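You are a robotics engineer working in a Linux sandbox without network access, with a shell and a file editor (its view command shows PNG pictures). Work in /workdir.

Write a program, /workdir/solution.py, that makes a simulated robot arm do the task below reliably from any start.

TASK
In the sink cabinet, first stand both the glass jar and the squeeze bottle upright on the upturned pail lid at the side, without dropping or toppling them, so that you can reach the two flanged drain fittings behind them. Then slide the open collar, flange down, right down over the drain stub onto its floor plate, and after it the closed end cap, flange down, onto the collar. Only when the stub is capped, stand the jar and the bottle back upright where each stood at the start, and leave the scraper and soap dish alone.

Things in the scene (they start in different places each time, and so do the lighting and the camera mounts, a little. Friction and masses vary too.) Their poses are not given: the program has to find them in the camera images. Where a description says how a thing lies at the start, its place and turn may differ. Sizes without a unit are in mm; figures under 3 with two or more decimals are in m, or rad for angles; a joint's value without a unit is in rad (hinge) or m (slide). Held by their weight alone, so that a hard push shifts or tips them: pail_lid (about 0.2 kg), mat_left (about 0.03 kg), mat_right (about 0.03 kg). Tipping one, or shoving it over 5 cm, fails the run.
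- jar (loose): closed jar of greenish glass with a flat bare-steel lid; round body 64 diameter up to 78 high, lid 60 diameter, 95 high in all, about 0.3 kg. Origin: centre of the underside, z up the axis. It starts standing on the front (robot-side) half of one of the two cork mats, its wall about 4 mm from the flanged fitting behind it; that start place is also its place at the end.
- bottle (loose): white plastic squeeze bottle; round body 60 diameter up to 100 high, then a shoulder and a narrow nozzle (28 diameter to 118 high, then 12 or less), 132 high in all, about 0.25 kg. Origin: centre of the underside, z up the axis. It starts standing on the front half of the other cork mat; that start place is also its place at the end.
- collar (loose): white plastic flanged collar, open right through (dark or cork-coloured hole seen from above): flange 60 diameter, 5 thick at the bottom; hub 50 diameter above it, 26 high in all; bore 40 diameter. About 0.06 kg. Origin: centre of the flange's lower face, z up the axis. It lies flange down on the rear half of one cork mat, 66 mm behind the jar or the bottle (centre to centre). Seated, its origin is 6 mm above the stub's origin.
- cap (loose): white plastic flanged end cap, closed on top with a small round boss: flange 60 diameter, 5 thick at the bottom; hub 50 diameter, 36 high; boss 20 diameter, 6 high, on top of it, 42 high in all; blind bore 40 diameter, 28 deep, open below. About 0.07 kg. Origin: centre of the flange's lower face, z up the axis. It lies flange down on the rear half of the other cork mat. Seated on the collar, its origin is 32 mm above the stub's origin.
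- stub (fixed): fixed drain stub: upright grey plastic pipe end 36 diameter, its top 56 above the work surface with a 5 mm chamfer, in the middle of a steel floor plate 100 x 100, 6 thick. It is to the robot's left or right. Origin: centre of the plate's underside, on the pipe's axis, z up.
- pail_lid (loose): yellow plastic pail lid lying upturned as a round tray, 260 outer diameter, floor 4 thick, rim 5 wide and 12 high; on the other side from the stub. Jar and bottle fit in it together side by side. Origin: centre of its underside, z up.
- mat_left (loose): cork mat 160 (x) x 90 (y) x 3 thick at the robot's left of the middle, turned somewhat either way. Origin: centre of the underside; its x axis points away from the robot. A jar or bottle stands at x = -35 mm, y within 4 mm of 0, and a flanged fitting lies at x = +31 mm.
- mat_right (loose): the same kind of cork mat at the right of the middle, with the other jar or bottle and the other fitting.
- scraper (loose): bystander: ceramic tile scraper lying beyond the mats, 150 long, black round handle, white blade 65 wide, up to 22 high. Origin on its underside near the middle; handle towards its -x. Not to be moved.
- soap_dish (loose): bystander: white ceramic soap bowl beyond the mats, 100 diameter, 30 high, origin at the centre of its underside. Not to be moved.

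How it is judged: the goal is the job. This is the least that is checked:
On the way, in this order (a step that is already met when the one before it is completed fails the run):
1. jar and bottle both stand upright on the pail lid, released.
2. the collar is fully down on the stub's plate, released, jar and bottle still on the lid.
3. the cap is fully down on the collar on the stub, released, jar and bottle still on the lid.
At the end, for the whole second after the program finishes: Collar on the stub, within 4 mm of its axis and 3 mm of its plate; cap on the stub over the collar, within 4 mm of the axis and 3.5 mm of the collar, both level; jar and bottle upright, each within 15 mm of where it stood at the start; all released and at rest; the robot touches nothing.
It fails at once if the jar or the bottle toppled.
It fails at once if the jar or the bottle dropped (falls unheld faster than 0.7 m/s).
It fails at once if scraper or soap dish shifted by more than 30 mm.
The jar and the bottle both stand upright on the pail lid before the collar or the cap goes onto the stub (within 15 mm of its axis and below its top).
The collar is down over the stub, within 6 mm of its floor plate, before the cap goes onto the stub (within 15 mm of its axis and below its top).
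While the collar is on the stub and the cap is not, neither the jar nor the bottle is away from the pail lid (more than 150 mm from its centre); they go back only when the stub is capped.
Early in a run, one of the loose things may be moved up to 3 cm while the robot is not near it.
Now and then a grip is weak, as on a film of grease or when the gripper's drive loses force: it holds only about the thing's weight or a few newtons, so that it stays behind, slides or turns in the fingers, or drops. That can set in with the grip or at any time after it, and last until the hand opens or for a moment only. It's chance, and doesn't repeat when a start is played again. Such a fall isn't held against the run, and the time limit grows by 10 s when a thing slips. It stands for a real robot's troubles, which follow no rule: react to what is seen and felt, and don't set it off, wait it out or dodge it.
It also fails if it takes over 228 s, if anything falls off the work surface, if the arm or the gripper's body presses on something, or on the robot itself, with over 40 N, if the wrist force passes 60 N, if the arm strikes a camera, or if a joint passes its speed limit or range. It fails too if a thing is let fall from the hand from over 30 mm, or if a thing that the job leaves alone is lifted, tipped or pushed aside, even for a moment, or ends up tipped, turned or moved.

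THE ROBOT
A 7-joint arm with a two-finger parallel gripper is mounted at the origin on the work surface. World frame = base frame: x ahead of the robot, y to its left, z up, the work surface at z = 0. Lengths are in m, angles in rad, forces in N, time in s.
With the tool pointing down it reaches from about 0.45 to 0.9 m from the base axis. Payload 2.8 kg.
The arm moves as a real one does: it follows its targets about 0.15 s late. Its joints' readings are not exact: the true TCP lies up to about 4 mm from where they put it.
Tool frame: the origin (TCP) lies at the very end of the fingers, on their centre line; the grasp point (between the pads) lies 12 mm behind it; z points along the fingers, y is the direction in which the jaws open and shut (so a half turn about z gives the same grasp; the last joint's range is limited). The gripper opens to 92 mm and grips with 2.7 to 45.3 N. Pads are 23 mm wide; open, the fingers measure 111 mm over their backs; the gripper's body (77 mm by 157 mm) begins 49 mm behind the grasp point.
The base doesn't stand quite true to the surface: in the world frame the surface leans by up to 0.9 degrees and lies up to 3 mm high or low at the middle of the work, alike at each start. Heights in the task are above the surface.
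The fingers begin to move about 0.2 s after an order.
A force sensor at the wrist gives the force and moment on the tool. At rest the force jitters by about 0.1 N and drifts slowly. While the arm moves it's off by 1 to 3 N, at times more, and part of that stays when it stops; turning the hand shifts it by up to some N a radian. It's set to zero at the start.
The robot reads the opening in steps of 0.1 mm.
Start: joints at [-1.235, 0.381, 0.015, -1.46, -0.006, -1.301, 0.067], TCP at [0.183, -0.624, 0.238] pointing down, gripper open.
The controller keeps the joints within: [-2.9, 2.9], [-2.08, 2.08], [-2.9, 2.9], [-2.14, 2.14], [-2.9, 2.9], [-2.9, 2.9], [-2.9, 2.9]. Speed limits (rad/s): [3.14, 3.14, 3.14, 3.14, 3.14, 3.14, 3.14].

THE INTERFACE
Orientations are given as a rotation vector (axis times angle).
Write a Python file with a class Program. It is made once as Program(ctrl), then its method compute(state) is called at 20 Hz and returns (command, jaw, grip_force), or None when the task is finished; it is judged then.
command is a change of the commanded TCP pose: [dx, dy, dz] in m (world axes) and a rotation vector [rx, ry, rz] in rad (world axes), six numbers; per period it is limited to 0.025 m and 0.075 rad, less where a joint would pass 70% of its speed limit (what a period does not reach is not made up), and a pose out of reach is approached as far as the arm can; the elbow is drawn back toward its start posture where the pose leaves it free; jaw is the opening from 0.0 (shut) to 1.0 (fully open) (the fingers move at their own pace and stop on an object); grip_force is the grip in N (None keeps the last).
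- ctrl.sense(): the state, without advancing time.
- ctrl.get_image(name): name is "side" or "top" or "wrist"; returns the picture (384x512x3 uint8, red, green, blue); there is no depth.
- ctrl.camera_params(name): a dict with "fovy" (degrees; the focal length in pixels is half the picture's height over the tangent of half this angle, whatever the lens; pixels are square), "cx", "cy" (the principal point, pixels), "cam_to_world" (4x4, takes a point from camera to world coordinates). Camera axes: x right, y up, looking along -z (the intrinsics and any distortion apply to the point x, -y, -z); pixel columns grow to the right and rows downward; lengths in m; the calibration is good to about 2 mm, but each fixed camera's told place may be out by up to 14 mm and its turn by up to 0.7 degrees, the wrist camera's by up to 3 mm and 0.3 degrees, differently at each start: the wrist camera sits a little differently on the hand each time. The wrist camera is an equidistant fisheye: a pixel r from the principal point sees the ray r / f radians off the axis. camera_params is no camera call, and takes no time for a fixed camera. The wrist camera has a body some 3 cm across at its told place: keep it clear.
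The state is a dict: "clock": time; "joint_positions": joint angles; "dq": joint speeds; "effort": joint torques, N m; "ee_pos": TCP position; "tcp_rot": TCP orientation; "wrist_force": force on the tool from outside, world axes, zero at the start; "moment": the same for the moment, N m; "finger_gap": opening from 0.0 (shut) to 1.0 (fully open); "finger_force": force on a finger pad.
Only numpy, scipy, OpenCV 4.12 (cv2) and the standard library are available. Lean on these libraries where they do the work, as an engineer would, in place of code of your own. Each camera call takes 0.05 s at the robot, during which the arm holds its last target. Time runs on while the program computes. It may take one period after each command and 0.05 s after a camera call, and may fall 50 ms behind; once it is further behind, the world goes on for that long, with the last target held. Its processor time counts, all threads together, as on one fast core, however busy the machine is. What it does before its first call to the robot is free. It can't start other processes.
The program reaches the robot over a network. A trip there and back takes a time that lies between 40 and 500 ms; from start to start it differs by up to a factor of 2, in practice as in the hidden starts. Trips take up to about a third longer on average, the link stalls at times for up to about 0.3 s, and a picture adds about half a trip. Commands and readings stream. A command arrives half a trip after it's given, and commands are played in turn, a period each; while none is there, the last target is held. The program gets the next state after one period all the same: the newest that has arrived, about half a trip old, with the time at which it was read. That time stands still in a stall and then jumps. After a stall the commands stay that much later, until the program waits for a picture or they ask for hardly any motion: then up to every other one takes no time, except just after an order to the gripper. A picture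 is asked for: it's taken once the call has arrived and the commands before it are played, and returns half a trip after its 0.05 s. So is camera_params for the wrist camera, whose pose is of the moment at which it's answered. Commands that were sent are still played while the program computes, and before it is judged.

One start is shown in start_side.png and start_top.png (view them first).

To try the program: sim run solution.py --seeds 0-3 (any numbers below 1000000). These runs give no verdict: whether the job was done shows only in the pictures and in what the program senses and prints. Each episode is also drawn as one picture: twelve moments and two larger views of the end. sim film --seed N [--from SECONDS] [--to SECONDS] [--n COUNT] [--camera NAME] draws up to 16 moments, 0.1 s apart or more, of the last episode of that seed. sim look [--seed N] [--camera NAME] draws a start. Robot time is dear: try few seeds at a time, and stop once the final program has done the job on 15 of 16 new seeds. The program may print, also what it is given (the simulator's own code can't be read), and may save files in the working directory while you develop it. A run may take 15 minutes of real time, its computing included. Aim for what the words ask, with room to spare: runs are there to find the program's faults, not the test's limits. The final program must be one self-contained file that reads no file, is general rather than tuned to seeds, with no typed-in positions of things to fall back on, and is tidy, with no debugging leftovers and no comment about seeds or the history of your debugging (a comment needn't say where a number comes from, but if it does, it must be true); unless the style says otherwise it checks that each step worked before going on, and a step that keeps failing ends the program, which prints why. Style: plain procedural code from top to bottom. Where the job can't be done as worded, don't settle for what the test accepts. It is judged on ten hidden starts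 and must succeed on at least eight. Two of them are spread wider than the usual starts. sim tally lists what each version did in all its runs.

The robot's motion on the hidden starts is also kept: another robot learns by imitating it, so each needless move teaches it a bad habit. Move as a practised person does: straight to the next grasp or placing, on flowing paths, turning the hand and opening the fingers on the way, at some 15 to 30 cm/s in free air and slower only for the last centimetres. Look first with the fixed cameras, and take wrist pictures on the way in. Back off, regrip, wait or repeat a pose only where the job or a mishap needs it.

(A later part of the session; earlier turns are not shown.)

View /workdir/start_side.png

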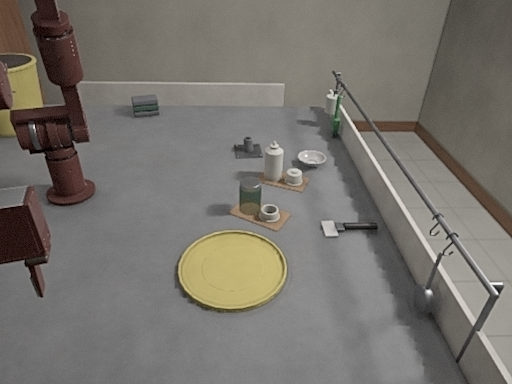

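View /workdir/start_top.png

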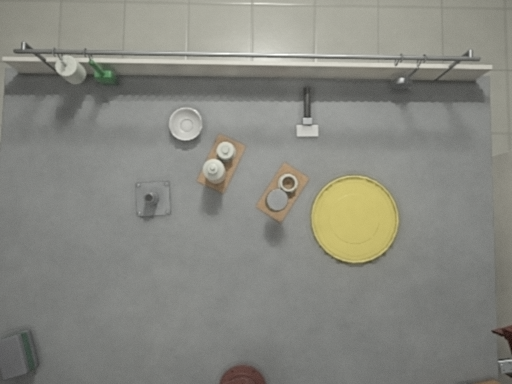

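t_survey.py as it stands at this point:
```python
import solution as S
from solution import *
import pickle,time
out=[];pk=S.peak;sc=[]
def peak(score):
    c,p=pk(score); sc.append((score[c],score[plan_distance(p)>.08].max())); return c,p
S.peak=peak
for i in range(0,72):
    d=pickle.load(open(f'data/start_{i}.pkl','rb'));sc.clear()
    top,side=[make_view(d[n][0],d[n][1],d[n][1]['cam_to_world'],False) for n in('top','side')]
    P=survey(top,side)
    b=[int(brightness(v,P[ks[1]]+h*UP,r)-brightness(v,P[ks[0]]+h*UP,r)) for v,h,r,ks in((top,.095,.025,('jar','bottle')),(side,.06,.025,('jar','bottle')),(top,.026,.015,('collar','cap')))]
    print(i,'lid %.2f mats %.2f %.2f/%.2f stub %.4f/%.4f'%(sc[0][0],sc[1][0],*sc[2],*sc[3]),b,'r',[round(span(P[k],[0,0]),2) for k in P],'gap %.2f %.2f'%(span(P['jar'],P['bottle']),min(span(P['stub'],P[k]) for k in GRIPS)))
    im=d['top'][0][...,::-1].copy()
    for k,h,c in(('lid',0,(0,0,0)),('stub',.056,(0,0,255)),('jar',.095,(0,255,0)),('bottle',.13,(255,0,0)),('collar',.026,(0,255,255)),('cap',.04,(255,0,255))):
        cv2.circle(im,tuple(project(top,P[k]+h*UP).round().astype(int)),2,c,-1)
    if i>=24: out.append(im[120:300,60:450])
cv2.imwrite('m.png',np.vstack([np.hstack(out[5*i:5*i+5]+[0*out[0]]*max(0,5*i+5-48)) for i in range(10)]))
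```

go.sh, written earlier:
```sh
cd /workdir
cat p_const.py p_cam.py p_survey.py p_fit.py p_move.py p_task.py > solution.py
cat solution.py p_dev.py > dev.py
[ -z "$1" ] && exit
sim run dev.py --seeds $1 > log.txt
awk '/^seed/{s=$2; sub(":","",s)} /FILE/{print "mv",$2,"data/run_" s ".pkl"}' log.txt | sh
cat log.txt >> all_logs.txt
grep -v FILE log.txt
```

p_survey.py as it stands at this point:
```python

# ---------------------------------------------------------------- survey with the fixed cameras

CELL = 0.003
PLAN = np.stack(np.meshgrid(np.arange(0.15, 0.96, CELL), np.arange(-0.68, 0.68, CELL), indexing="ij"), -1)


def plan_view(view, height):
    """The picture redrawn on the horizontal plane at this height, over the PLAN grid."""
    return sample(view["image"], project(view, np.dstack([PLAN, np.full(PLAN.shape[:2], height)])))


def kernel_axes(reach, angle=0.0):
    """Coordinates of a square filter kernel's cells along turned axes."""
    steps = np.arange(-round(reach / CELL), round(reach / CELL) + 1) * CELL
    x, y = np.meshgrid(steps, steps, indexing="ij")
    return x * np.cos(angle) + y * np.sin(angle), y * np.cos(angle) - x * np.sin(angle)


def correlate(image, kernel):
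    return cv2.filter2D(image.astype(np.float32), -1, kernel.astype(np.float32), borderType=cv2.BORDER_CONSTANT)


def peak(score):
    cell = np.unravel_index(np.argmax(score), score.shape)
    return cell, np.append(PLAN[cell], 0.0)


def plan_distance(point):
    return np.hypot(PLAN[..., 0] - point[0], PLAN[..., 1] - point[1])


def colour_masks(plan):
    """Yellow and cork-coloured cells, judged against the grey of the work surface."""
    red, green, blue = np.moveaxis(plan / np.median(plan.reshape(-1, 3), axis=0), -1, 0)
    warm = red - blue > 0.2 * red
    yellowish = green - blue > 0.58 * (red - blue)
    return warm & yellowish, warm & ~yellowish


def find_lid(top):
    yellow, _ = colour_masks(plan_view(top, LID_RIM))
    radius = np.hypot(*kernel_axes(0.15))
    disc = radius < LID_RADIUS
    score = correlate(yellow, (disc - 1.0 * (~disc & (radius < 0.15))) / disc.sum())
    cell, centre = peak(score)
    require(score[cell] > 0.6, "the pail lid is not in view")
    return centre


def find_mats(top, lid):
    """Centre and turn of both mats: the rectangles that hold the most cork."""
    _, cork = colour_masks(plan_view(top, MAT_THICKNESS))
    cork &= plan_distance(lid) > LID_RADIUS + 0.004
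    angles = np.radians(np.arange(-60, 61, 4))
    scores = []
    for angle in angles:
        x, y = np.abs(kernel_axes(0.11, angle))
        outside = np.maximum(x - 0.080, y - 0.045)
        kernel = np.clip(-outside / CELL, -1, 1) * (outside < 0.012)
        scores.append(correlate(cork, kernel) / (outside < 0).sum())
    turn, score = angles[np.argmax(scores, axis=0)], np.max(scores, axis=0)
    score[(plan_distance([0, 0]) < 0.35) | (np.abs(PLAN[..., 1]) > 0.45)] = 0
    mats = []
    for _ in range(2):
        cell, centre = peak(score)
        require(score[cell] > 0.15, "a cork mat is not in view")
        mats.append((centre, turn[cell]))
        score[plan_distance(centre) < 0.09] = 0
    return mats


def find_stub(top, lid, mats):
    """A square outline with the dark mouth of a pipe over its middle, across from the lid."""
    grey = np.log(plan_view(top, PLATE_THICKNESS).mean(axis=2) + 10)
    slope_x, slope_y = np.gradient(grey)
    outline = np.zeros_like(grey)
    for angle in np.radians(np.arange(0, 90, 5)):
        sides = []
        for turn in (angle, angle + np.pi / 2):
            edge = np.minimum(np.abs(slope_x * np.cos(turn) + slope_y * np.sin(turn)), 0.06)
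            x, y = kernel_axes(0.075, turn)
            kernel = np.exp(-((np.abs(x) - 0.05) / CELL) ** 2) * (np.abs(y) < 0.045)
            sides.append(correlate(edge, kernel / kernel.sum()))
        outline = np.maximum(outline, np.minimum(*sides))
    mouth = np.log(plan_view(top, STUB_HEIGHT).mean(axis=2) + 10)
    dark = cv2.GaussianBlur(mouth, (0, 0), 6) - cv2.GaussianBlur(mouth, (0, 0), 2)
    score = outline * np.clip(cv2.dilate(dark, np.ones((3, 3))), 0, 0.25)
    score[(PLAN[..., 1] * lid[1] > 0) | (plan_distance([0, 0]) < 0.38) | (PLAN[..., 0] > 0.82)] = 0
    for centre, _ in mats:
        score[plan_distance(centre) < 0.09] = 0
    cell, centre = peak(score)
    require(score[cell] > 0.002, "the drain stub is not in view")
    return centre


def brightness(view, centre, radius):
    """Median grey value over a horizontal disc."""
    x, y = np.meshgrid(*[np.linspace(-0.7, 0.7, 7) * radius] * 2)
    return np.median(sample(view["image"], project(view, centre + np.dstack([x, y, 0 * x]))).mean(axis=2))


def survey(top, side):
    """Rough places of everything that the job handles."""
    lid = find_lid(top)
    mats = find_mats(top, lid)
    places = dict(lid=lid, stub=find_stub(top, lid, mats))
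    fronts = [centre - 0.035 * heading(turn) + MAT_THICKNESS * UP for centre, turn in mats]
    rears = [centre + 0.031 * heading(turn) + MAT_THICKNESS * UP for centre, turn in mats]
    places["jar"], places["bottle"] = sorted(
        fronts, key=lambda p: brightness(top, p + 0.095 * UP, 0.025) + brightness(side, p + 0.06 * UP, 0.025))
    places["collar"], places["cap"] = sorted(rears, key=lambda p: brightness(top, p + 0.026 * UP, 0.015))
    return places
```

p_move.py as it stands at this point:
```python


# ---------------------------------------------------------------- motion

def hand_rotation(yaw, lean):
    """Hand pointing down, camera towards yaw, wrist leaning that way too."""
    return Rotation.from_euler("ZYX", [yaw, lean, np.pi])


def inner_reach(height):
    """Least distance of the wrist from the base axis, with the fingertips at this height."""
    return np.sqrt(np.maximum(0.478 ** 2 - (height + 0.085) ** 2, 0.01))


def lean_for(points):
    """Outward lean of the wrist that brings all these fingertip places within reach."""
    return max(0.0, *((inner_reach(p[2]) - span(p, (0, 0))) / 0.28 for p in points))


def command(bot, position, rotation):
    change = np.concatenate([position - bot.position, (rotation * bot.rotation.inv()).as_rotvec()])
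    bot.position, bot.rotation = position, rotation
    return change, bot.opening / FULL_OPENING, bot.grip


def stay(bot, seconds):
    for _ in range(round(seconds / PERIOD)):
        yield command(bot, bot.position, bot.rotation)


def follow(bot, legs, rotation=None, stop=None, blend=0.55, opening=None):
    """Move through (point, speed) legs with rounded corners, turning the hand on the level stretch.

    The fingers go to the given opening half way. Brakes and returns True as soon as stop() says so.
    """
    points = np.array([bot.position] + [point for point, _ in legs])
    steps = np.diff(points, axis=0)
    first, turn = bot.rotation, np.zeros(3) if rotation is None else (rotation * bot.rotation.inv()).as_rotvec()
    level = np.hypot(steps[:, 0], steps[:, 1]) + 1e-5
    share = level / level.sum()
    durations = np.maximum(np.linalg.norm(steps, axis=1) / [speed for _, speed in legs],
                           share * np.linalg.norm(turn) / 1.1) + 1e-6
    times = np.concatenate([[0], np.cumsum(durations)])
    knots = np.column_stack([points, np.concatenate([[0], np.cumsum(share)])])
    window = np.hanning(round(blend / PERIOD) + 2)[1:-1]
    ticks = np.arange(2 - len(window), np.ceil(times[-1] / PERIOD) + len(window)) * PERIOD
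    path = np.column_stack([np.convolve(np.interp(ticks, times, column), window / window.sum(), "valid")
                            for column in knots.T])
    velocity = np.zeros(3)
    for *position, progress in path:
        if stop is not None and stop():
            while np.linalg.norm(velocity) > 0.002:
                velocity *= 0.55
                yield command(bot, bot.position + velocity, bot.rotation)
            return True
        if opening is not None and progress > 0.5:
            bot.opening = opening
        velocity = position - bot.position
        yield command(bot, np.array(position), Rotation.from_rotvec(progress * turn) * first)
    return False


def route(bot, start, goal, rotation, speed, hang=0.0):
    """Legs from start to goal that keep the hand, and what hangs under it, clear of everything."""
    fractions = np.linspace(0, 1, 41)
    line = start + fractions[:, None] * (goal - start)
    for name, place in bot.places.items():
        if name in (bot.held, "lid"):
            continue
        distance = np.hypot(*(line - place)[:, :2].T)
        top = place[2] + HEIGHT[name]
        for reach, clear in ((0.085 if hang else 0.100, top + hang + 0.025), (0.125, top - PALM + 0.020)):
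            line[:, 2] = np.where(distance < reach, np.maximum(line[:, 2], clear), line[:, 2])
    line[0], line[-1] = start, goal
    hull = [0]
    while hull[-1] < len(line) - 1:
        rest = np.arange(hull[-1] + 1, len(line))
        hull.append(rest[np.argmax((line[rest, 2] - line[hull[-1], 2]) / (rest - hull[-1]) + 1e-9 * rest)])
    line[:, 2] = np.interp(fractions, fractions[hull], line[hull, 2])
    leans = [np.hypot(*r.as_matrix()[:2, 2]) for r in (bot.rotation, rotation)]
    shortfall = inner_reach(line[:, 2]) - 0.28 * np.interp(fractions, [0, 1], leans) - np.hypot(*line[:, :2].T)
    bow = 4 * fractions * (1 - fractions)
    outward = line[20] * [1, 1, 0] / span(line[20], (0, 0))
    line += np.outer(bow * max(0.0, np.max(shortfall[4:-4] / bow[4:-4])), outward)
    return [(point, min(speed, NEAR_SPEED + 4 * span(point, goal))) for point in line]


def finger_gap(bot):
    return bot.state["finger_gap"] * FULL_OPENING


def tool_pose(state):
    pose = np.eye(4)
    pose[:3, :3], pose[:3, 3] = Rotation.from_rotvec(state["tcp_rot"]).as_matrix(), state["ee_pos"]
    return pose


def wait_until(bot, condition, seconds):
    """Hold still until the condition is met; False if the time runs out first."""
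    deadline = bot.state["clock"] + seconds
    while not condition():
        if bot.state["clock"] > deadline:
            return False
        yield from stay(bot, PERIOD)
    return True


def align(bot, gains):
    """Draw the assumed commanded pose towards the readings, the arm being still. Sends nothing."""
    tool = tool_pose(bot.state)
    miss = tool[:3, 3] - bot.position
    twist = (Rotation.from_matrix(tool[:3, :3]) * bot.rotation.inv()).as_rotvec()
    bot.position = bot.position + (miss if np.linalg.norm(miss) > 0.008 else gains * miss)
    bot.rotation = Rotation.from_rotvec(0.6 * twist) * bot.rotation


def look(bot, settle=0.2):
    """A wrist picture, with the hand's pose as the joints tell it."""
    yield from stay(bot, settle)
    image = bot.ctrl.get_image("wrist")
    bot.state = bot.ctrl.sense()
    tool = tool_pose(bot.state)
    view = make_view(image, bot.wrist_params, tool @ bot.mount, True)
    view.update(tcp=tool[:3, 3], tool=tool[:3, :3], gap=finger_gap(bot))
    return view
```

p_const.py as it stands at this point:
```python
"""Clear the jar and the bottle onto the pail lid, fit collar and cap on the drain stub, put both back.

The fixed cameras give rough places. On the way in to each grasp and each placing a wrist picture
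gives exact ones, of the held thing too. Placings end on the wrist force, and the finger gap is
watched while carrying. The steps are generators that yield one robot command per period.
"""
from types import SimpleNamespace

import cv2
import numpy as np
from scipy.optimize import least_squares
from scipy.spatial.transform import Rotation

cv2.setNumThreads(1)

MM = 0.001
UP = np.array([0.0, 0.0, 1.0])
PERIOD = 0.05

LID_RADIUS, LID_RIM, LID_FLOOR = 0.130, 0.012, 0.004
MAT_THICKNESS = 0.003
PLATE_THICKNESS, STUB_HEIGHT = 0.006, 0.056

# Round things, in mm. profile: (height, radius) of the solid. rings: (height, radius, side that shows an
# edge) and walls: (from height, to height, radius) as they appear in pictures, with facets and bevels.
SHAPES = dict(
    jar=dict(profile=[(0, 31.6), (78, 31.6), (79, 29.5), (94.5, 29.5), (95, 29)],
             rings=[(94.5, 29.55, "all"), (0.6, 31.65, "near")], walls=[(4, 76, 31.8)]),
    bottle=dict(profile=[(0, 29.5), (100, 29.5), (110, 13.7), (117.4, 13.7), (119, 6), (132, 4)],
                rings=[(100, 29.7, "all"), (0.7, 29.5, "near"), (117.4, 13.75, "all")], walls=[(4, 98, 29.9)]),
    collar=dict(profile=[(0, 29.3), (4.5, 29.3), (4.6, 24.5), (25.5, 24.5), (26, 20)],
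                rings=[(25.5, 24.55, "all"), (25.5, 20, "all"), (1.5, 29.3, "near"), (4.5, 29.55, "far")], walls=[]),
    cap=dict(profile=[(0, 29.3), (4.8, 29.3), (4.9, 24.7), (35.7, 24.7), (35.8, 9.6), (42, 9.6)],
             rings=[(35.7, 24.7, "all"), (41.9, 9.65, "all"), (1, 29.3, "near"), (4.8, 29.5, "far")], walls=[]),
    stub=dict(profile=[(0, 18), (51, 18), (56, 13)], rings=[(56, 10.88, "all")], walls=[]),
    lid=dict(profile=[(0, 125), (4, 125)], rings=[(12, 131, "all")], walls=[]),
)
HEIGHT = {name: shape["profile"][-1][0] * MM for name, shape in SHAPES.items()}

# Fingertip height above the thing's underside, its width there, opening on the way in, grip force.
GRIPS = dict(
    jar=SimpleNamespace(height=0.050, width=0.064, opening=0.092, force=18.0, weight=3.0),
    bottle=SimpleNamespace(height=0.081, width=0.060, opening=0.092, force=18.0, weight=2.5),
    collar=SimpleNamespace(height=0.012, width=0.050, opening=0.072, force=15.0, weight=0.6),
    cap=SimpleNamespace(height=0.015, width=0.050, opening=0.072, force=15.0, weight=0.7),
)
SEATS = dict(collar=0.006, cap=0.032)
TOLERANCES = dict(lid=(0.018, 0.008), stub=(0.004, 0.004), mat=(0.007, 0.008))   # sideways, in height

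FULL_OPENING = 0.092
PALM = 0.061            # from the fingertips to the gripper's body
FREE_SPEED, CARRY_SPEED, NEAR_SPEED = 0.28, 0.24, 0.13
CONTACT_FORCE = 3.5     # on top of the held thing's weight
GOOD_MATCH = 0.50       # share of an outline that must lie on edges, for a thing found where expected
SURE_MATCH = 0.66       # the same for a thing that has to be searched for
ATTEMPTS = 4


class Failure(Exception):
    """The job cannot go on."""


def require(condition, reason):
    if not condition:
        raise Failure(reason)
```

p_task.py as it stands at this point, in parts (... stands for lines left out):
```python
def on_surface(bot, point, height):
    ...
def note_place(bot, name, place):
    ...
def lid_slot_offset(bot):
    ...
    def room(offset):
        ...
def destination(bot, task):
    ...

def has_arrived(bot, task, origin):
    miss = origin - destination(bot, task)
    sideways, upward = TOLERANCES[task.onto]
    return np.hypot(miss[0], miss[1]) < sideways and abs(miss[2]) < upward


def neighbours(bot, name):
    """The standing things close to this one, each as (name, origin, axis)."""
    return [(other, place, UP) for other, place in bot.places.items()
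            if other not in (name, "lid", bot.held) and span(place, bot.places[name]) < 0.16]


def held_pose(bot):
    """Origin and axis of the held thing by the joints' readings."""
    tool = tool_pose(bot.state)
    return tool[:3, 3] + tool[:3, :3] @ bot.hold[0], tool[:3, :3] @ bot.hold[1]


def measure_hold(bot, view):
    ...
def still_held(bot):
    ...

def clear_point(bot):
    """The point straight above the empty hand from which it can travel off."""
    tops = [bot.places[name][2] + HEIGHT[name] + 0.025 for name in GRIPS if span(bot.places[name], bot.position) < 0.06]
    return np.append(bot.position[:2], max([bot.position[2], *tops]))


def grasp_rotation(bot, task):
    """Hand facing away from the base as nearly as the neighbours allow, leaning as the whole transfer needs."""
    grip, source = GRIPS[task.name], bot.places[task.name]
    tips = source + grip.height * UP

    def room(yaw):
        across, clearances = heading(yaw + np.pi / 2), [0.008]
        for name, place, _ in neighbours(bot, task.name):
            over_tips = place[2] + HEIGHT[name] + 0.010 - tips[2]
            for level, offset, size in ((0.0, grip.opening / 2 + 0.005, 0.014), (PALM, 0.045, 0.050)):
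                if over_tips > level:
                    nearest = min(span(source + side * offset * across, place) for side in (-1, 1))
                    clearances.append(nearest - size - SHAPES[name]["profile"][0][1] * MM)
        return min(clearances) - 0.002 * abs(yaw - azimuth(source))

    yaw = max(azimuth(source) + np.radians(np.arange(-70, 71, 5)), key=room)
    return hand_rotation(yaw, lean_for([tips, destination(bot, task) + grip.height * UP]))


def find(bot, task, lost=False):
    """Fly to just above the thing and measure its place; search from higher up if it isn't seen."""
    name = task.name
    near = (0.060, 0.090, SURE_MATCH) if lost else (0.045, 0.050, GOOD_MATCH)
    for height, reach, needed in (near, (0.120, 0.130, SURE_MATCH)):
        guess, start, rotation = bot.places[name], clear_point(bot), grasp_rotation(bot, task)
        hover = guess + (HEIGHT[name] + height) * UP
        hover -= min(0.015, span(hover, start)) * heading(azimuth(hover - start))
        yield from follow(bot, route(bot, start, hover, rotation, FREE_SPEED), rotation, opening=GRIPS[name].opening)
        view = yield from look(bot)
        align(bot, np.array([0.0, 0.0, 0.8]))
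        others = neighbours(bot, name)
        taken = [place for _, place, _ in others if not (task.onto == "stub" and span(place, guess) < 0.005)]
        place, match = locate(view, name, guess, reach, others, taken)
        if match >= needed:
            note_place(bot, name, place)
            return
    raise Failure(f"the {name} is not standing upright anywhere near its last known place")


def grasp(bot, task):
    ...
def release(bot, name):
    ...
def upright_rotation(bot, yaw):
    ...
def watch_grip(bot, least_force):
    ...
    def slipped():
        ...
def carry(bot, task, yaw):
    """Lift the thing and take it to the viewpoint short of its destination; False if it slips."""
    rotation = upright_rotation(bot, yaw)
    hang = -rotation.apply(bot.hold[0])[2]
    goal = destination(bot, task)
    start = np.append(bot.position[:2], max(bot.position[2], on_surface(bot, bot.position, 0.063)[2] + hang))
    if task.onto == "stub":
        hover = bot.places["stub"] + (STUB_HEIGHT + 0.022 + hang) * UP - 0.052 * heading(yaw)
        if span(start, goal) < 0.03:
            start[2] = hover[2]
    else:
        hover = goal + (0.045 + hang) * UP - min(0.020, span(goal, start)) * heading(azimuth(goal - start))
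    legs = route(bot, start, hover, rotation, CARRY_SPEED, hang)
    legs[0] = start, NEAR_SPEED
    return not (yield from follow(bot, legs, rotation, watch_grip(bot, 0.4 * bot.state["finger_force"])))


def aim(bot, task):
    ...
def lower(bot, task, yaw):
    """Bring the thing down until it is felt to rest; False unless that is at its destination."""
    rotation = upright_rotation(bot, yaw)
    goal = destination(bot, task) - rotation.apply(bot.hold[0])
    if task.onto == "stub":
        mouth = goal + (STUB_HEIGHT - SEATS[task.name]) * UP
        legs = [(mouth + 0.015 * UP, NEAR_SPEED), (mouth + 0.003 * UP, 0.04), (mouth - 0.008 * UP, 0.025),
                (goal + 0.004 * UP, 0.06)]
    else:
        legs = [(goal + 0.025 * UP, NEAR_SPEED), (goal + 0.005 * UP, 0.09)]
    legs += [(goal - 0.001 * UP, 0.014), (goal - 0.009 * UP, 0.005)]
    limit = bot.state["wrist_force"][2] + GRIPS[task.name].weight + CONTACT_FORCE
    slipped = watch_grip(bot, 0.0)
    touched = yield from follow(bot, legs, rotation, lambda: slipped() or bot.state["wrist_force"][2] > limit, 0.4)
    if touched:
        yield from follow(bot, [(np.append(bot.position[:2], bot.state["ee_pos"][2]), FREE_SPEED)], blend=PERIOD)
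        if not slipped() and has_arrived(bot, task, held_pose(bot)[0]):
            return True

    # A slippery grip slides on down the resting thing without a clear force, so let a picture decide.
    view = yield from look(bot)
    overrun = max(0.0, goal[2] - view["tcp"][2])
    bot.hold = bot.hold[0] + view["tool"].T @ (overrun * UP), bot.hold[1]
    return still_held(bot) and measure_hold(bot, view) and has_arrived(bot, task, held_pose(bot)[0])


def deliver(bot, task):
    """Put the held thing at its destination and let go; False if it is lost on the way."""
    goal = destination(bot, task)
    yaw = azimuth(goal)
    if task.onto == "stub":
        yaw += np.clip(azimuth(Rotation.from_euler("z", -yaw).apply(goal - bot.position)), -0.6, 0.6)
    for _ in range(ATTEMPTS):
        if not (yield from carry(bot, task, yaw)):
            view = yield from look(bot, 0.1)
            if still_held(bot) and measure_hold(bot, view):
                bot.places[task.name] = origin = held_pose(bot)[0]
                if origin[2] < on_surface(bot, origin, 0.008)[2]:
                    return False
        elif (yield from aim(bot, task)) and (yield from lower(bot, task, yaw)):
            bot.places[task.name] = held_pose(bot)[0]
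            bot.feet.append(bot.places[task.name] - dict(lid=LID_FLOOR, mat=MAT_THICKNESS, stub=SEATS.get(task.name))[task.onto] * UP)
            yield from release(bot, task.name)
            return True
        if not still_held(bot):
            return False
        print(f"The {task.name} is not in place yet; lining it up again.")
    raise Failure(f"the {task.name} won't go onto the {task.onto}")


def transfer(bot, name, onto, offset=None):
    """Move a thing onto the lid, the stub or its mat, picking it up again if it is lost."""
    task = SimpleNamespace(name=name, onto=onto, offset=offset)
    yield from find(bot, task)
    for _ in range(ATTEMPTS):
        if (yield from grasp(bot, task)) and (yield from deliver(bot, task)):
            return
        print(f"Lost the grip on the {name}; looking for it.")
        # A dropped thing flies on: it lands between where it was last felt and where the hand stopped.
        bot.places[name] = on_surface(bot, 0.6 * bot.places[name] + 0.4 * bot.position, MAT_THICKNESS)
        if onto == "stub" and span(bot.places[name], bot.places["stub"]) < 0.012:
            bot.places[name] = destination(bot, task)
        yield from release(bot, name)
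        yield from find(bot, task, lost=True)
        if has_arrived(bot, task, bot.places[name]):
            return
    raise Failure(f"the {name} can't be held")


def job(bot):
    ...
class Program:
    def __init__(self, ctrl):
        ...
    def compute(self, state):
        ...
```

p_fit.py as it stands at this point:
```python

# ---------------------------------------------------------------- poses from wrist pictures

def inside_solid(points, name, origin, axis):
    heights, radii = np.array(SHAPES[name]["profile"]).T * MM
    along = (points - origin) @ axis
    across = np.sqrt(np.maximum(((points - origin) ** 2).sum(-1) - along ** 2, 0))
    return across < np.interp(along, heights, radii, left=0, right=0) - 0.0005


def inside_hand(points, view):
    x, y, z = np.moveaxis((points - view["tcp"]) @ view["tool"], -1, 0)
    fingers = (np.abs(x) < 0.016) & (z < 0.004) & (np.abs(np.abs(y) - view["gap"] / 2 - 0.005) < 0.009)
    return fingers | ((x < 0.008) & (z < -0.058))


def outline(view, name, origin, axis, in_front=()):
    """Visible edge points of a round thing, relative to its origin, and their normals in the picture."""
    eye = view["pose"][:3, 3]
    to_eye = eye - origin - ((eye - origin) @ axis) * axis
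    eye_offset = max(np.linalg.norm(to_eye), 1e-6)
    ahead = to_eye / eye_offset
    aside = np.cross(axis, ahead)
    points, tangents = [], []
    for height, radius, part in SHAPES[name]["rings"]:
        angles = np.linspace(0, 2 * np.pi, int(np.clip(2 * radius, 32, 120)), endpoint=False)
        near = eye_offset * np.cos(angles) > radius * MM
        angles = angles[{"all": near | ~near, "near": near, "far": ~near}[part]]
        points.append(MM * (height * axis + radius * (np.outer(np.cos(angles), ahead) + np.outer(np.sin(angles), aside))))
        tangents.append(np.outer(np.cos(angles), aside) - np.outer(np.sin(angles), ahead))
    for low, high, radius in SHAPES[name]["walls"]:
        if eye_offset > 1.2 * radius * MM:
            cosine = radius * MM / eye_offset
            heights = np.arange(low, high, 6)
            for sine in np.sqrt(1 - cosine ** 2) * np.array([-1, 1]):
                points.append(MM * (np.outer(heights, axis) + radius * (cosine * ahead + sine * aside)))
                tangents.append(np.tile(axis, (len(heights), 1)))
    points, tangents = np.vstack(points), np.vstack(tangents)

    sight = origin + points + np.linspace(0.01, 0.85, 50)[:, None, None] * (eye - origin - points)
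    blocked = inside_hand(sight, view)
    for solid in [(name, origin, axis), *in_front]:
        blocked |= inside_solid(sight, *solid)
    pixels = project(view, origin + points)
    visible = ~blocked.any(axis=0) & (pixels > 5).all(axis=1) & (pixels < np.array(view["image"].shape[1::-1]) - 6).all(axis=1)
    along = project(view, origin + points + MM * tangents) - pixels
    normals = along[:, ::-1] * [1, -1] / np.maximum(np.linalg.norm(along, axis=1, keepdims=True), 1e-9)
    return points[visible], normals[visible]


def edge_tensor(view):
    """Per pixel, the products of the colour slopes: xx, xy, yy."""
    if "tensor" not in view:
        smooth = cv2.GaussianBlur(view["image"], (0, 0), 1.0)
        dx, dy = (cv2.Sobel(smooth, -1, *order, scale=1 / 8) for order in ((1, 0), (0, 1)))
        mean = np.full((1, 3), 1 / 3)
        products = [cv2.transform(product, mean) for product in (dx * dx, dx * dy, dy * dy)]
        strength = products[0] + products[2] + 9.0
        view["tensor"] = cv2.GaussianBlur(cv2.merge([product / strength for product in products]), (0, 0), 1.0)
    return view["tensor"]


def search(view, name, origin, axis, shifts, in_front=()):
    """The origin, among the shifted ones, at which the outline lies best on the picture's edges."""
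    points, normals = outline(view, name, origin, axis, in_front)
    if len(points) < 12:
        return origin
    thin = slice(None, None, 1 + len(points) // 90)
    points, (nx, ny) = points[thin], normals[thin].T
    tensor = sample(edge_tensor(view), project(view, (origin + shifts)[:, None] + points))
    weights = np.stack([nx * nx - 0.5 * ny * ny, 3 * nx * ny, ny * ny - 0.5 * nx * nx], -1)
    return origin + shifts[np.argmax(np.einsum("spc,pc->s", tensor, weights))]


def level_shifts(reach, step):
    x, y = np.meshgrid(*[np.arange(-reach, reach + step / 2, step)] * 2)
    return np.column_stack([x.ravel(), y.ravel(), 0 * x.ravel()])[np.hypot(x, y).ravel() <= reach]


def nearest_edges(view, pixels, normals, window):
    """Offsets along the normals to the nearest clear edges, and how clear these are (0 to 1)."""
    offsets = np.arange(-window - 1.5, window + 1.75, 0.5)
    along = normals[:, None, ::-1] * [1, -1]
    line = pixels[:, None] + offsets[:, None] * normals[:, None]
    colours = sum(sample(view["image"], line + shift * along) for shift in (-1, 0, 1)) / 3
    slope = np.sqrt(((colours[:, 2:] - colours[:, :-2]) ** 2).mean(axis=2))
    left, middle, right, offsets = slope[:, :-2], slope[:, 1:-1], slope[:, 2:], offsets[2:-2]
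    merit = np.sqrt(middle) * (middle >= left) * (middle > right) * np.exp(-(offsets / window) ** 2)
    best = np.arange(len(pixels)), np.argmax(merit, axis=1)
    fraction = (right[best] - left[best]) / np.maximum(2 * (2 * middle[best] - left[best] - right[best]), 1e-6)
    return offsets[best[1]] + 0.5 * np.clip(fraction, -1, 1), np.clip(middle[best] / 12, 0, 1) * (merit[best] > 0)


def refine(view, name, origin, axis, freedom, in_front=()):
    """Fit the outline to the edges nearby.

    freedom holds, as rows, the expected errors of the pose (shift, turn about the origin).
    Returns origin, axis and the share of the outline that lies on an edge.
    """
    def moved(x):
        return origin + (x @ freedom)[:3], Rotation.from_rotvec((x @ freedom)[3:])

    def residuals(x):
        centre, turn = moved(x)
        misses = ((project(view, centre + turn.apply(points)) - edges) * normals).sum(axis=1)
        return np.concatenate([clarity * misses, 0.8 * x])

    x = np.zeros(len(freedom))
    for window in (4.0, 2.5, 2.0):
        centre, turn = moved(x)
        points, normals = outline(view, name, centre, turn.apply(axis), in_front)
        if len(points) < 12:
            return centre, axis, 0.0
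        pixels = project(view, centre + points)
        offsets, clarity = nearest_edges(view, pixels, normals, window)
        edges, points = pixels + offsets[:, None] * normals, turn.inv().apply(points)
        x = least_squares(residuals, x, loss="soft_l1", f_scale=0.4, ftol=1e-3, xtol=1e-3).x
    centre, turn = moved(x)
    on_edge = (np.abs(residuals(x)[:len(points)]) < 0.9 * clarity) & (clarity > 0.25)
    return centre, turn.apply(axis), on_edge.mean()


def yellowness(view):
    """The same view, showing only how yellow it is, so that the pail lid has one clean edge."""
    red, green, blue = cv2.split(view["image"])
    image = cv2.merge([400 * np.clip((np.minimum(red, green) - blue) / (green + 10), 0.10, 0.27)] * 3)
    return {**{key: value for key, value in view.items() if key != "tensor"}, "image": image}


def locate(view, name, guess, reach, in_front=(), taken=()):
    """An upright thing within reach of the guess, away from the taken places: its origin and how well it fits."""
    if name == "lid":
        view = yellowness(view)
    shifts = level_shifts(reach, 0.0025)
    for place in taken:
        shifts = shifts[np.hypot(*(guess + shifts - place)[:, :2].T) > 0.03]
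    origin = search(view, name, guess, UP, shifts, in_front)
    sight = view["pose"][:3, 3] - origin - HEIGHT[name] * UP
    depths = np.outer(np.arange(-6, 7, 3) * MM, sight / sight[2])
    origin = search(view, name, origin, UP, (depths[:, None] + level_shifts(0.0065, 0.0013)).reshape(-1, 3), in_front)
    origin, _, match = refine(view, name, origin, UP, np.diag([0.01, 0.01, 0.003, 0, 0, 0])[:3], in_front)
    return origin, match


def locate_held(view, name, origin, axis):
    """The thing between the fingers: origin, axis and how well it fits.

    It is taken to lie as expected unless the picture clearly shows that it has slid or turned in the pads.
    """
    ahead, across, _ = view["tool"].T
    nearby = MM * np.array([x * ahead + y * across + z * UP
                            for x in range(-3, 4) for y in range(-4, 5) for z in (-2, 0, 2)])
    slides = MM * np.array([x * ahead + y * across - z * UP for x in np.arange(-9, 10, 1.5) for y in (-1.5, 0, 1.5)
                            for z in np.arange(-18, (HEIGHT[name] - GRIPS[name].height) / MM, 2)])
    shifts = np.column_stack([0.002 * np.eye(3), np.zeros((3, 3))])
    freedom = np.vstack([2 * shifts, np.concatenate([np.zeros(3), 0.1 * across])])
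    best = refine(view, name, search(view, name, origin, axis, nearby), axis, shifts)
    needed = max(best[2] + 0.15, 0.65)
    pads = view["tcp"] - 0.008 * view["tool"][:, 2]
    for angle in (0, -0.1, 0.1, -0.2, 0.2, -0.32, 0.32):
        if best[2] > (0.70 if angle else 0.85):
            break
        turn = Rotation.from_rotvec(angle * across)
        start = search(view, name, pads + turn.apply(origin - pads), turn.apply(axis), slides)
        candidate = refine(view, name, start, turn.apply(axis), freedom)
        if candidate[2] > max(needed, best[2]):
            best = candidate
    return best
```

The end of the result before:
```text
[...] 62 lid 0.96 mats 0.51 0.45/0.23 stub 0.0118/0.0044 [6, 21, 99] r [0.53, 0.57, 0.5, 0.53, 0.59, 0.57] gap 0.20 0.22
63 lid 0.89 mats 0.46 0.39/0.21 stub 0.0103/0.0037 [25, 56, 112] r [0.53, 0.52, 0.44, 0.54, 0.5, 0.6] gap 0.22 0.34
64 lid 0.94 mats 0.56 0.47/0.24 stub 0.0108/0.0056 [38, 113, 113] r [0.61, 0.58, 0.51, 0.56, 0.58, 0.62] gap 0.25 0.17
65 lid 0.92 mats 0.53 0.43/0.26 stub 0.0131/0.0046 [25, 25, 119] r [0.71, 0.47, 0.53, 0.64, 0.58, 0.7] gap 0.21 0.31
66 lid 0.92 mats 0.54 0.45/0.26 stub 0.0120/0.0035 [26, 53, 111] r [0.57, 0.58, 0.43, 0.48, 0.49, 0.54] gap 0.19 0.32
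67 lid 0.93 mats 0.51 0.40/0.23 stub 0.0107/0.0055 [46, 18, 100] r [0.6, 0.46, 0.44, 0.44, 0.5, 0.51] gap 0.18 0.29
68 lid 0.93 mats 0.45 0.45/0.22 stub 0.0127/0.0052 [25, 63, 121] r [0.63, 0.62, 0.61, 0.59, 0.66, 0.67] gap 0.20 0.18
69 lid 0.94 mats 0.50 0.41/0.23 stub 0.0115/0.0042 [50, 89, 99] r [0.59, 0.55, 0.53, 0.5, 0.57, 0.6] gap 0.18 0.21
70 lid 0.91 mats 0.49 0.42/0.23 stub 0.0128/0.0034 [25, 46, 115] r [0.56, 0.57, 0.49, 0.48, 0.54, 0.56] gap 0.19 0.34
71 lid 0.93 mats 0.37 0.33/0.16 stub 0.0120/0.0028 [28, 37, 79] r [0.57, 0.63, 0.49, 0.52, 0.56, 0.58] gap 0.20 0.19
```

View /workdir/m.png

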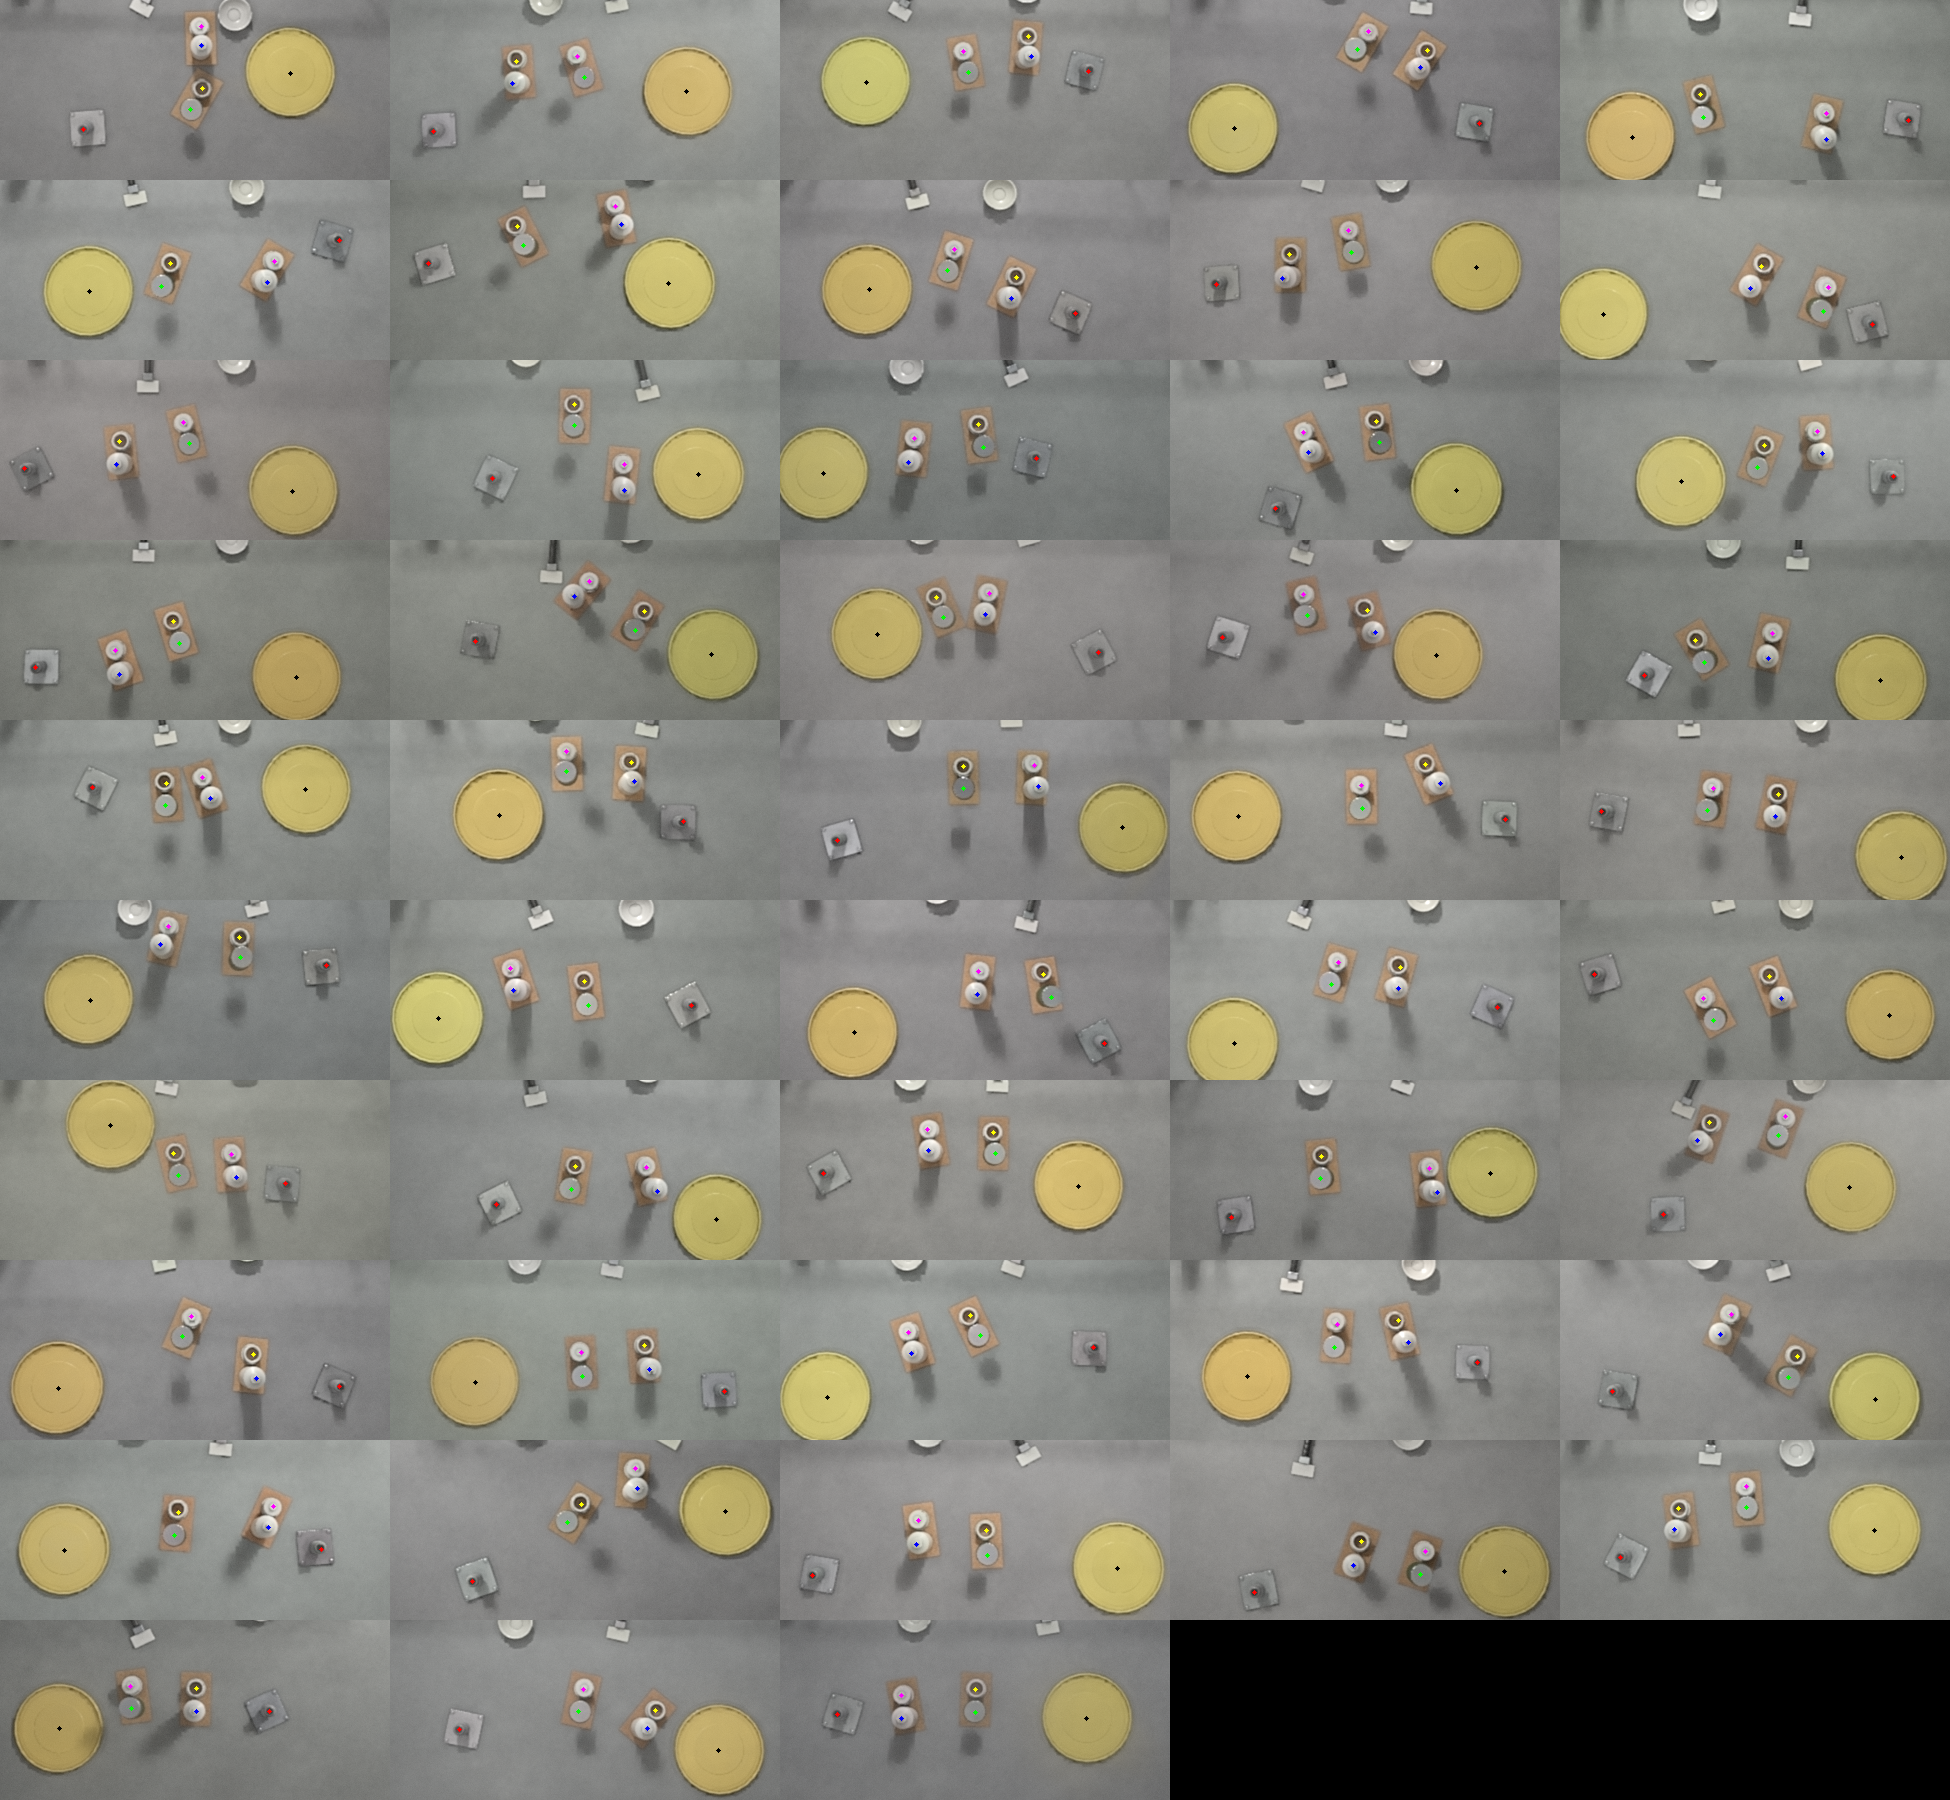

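```bash
cd /workdir; python3 - <<'E'
s=open('p_survey.py').read()
s=s.replace('''            kernel = np.exp(-((np.abs(x) - 0.05) / CELL) ** 2) * (np.abs(y) < 0.045)
            sides.append(correlate(edge, kernel / kernel.sum()))
        outline = np.maximum(outline, np.minimum(*sides))
''','''            kernel = np.exp(-((x - 0.05) / CELL) ** 2) * (np.abs(y) < 0.045)
            sides += [correlate(edge, side / kernel.sum()) for side in (kernel, kernel[::-1, ::-1])]
        square = np.maximum(square, np.prod(np.maximum(sides, 0), axis=0) ** 0.25)
''').replace("    outline = np.zeros_like(grey)","    square = np.zeros_like(grey)").replace("score = outline * np.clip(cv2.dilate(dark, np.ones((3, 3))), 0, 0.25)","""white = cv2.blur((grey > np.median(grey) + 0.4).astype(np.float32), (27, 27))
    score = square * np.clip(cv2.dilate(dark, np.ones((3, 3))), 0, 0.25)""".replace("""white = cv2.blur((grey > np.median(grey) + 0.4).astype(np.float32), (27, 27))
    """,""))
s=s.replace('''def survey(top, side):''','''def greenness(side, foot):
    """How green the greenest part of a window is, upright above this place and wide enough for the camera's error."""
    y, z = np.meshgrid(np.linspace(-0.045, 0.045, 19), np.linspace(0.01, 0.09, 17))
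    window = foot + y[..., None] * side["pose"][:3, 0] + z[..., None] * UP
    red, green, blue = np.moveaxis(sample(side["image"], project(side, window)), -1, 0) + 10
    return np.percentile(green / np.maximum(red, blue), 75)


def survey(top, side):''')
s=s.replace('''    places["jar"], places["bottle"] = sorted(
        fronts, key=lambda p: brightness(top, p + 0.095 * UP, 0.025) + brightness(side, p + 0.06 * UP, 0.025))
''','''    places["jar"], places["bottle"] = sorted(
        fronts, key=lambda p: brightness(top, p + 0.095 * UP, 0.025) - 400 * greenness(side, p))
''')
open('p_survey.py','w').write(s)

s=open('p_move.py').read()
a=s.index("def inner_reach"); b=s.index("def command")
s=s[:a]+'''def reach_shortfall(points, pointing):
    """By how much the wrist is too near the shoulder, with the fingertips at these points."""
    return FOLDED_REACH - np.linalg.norm(points - HAND_LENGTH * pointing - SHOULDER_HEIGHT * UP, axis=-1)


def lean_for(poses):
    """The least lean of the hand that brings all these (fingertip place, yaw) within reach."""
    for lean in np.arange(0, 0.22, 0.01):
        if all(reach_shortfall(point, hand_rotation(yaw, lean).apply(UP)) <= 0 for point, yaw in poses):
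            break
    return lean


'''+s[b:]
a=s.index("    leans = ["); b=s.index("    bow = 4")
s=s[:a]+'''
    # Bow outward where the straight line passes too near the base.
    pointing = np.outer(1 - fractions, bot.rotation.apply(UP)) + np.outer(fractions, rotation.apply(UP))
    shortfall = reach_shortfall(line, pointing)
'''+s[b:]
s=s.replace('''    line[0], line[-1] = start, goal
''','''    line[0], line[-1] = start, goal

    # Stretch a taut line over the heights needed.
''')
open('p_move.py','w').write(s)

s=open('p_const.py').read()
s=s.replace("FREE_SPEED,","SHOULDER_HEIGHT, HAND_LENGTH = 0.211, 0.295\nFOLDED_REACH = 0.476    # from shoulder to wrist, with the elbow a little short of its limit\nFREE_SPEED,")
open('p_const.py','w').write(s)

s=open('p_task.py').read()
a=s.index("def grasp_rotation"); b=s.index("def find(")
s=s[:a]+'''def roomy_yaw(bot, name, place, preferred):
    """The yaw nearest to the preferred one that leaves the open hand room round the thing at this place."""
    grip = GRIPS[name]
    parts = (0.0, grip.opening / 2 + 0.005, 0.014), (PALM, 0.045, 0.050)    # height over the tips, offset, radius

    def room(yaw):
        clearances = [0.008]
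        for other, origin, _ in neighbours(bot, name, place):
            for level, offset, size in parts:
                radius = radius_at(other, max(0.0, place[2] + grip.height + level - 0.010 - origin[2]))
                if radius > 0 and span(origin, place) > 0.02:
                    clearances += [span(place + side * offset * heading(yaw + np.pi / 2), origin) - size - radius
                                   for side in (-1, 1)]
        return min(clearances) - 0.002 * abs(yaw - preferred)

    return max(preferred + np.radians(np.arange(-60, 61, 5)), key=room)


def placing_yaw(bot, task):
    """Facing away from the base; at the stub turned towards the way of travel, so that the camera leads."""
    goal = destination(bot, task)
    yaw = azimuth(goal)
    if task.onto == "stub":
        yaw += 0.6 * np.sign(goal[1])
    return roomy_yaw(bot, task.name, goal, yaw)


def viewpoint(bot, task, yaw, start):
    """Where the held thing's origin is when the picture before placing is taken."""
    if task.onto == "stub":
        return bot.places["stub"] + (STUB_HEIGHT + 0.022) * UP - 0.052 * heading(yaw)
    goal = destination(bot, task)
    return goal + 0.045 * UP - min(0.020, span(goal, start)) * heading(azimuth(goal - start))


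def grasp_rotation(bot, task):
    """The hand's rotation for the grasp, leaning as much as any part of the transfer needs."""
    source, goal, rise = bot.places[task.name], destination(bot, task), GRIPS[task.name].height * UP
    yaw, last_yaw = roomy_yaw(bot, task.name, source, azimuth(source)), placing_yaw(bot, task)
    if task.onto == "lid" and "lid" not in bot.first_seen:
        goal = goal - 0.02 * heading(azimuth(goal))     # it may have been pushed nearer since the survey
    poses = (source, yaw), (goal, last_yaw), (viewpoint(bot, task, last_yaw, source), last_yaw)
    return hand_rotation(yaw, lean_for([(point + rise, turn) for point, turn in poses]))


'''+s[b:]
a=s.index("def neighbours"); b=s.index("def held_pose")
s=s[:a]+'''def neighbours(bot, name, point):
    """The other standing things close to this point, each as (name, origin, axis)."""
    return [(other, place, UP) for other, place in bot.places.items()
            if other not in (name, "lid") and span(place, point) < 0.16]


'''+s[b:]
s=s.replace("neighbours(bot, name)\n","neighbours(bot, name, guess)\n")
a=s.index("    goal = destination(bot, task)\n    start = np.append"); b=s.index("    legs = route(bot, start, hover, rotation, CARRY_SPEED")
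s=s[:a]+'''    hover = viewpoint(bot, task, yaw, bot.position) + hang * UP
    lifted = on_surface(bot, bot.position, 0.063)[2] + hang
    start = np.append(bot.position[:2], max(bot.position[2], lifted, hover[2] * (span(bot.position, hover) < 0.08)))
'''+s[b:]
a=s.index("    goal = destination(bot, task)\n    yaw = azimuth(goal)\n    if task.onto == \"stub\":\n        yaw += np.clip"); b=s.index("    for _ in range(ATTEMPTS):\n        if not (yield from carry")
s=s[:a]+"    yaw = placing_yaw(bot, task)\n"+s[b:]
open('p_task.py','w').write(s)

s=open('p_fit.py').read()
a=s.index("def inside_solid"); b=s.index("def inside_hand")
s=s[:a]+'''def radius_at(name, height):
    heights, radii = np.array(SHAPES[name]["profile"]).T * MM
    return np.interp(height, heights, radii, left=0, right=0)


def inside_solid(points, name, origin, axis):
    along = (points - origin) @ axis
    across = np.sqrt(np.maximum(((points - origin) ** 2).sum(-1) - along ** 2, 0))
    return across < radius_at(name, along) - 0.0005


'''+s[b:]
open('p_fit.py','w').write(s)
s=open('t_survey.py').read()
s=s.replace("b=[int(","b=[int(400*(greenness(side,P['jar'])-greenness(side,P['bottle'])))]+[int(")
s=s[:s.index("    print(i,")]+"    print(i,'%.4f/%.4f'%sc[3],b[:2],(P['stub'][:2]*1e3).round(),end=' | ' if i%3<2 else '\\n')\n"
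open('t_survey.py','w').write(s)
E
sh go.sh; python3 t_survey.py
```

```text
0 0.0115/0.0053 [59, 26] [399. 412.] | 1 0.0130/0.0039 [63, 17] [ 420. -416.] | 2 0.0106/0.0054 [25, 45] [465. 460.]
3 0.0110/0.0051 [31, 30] [576. 325.] | 4 0.0091/0.0045 [49, 7] [ 378. -338.] | 5 0.0141/0.0065 [32, 44] [444. 460.]
6 0.0122/0.0038 [26, 10] [384. 355.] | 7 0.0086/0.0071 [34, 42] [ 447. -317.] | 8 0.0127/0.0066 [17, 24] [447. 322.]
9 0.0132/0.0060 [24, 23] [411. 391.] | 10 0.0114/0.0056 [14, 38] [ 435. -251.] | 11 0.0112/0.0063 [31, 4] [ 525. -431.]
12 0.0094/0.0061 [78, 33] [ 363. -404.] | 13 0.0096/0.0054 [65, 22] [ 396. -314.] | 14 0.0098/0.0062 [39, 28] [ 441. -419.]
15 0.0132/0.0051 [50, 3] [ 462. -224.] | 16 0.0105/0.0035 [88, 41] [ 369. -398.] | 17 0.0107/0.0035 [36, 49] [ 417. -287.]
18 0.0110/0.0054 [39, 35] [ 462. -287.] | 19 0.0103/0.0063 [60, 22] [ 477. -227.] | 20 0.0130/0.0048 [36, 18] [456. 208.]
21 0.0105/0.0052 [47, 19] [561. 313.] | 22 0.0136/0.0061 [13, 36] [ 468. -320.] | 23 0.0123/0.0035 [30, 28] [ 420. -368.]
24 0.0135/0.0062 [47, 23] [387. 334.] | 25 0.0118/0.0028 [41, 21] [375. 418.] | 26 0.0099/0.0057 [29, 32] [ 552. -326.]
27 0.0132/0.0062 [56, 10] [ 414. -335.] | 28 0.0129/0.0064 [40, 4] [ 444. -425.] | 29 0.0098/0.0039 [14, 23] [ 591. -398.]
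30 0.0134/0.0053 [45, 7] [540. 418.] | 31 0.0124/0.0035 [23, 22] [ 417. -314.] | 32 0.0099/0.0055 [32, 15] [465. 430.]
33 0.0127/0.0038 [23, 37] [ 348. -332.] | 34 0.0105/0.0055 [25, 29] [444. 460.] | 35 0.0114/0.0032 [41, 24] [441. 256.]
36 0.0105/0.0054 [33, 42] [ 483. -209.] | 37 0.0106/0.0059 [33, 56] [369. 259.] | 38 0.0094/0.0054 [55, 18] [ 429. -380.]
39 0.0138/0.0055 [25, 19] [408. 430.] | 40 0.0100/0.0055 [4, 22] [480. 304.] | 41 0.0120/0.0055 [3, 21] [ 423. -353.]
42 0.0136/0.0054 [70, 24] [471. 364.] | 43 0.0141/0.0043 [37, 20] [369. 298.] | 44 0.0130/0.0053 [21, 7] [600. 280.]
45 0.0108/0.0068 [23, 14] [ 483. -284.] | 46 0.0136/0.0041 [20, 52] [411. 376.] | 47 0.0133/0.0057 [54, 17] [ 474. -386.]
48 0.0102/0.0059 [38, 31] [498. 421.] | 49 0.0115/0.0062 [22, 25] [ 576. -374.] | 50 0.0132/0.0041 [39, 1] [ 453. -329.]
51 0.0124/0.0058 [27, 29] [ 369. -368.] | 52 0.0124/0.0038 [23, 16] [ 471. -416.] | 53 0.0120/0.0060 [67, 20] [543. 406.]
54 0.0081/0.0036 [33, 36] [ 465. -284.] | 55 0.0137/0.0063 [38, 5] [378. 247.] | 56 0.0131/0.0046 [48, 24] [516. 409.]
57 0.0123/0.0043 [60, 14] [387. 385.] | 58 0.0107/0.0055 [66, 13] [399. 253.] | 59 0.0118/0.0047 [44, 32] [ 414. -452.]
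60 0.0105/0.0048 [39, 26] [ 399. -422.] | 61 0.0109/0.0064 [29, 8] [ 525. -365.] | 62 0.0117/0.0041 [48, 6] [ 450. -347.]
63 0.0104/0.0044 [32, 25] [381. 355.] | 64 0.0109/0.0056 [74, 38] [ 459. -350.] | 65 0.0134/0.0047 [26, 25] [360. 307.]
66 0.0126/0.0039 [38, 26] [357. 454.] | 67 0.0110/0.0055 [47, 46] [354. 289.] | 68 0.0128/0.0051 [30, 25] [477. 397.]
69 0.0119/0.0046 [24, 50] [ 498. -224.] | 70 0.0132/0.0033 [33, 25] [441. 355.] | 71 0.0122/0.0030 [39, 28] [489. 400.]
```

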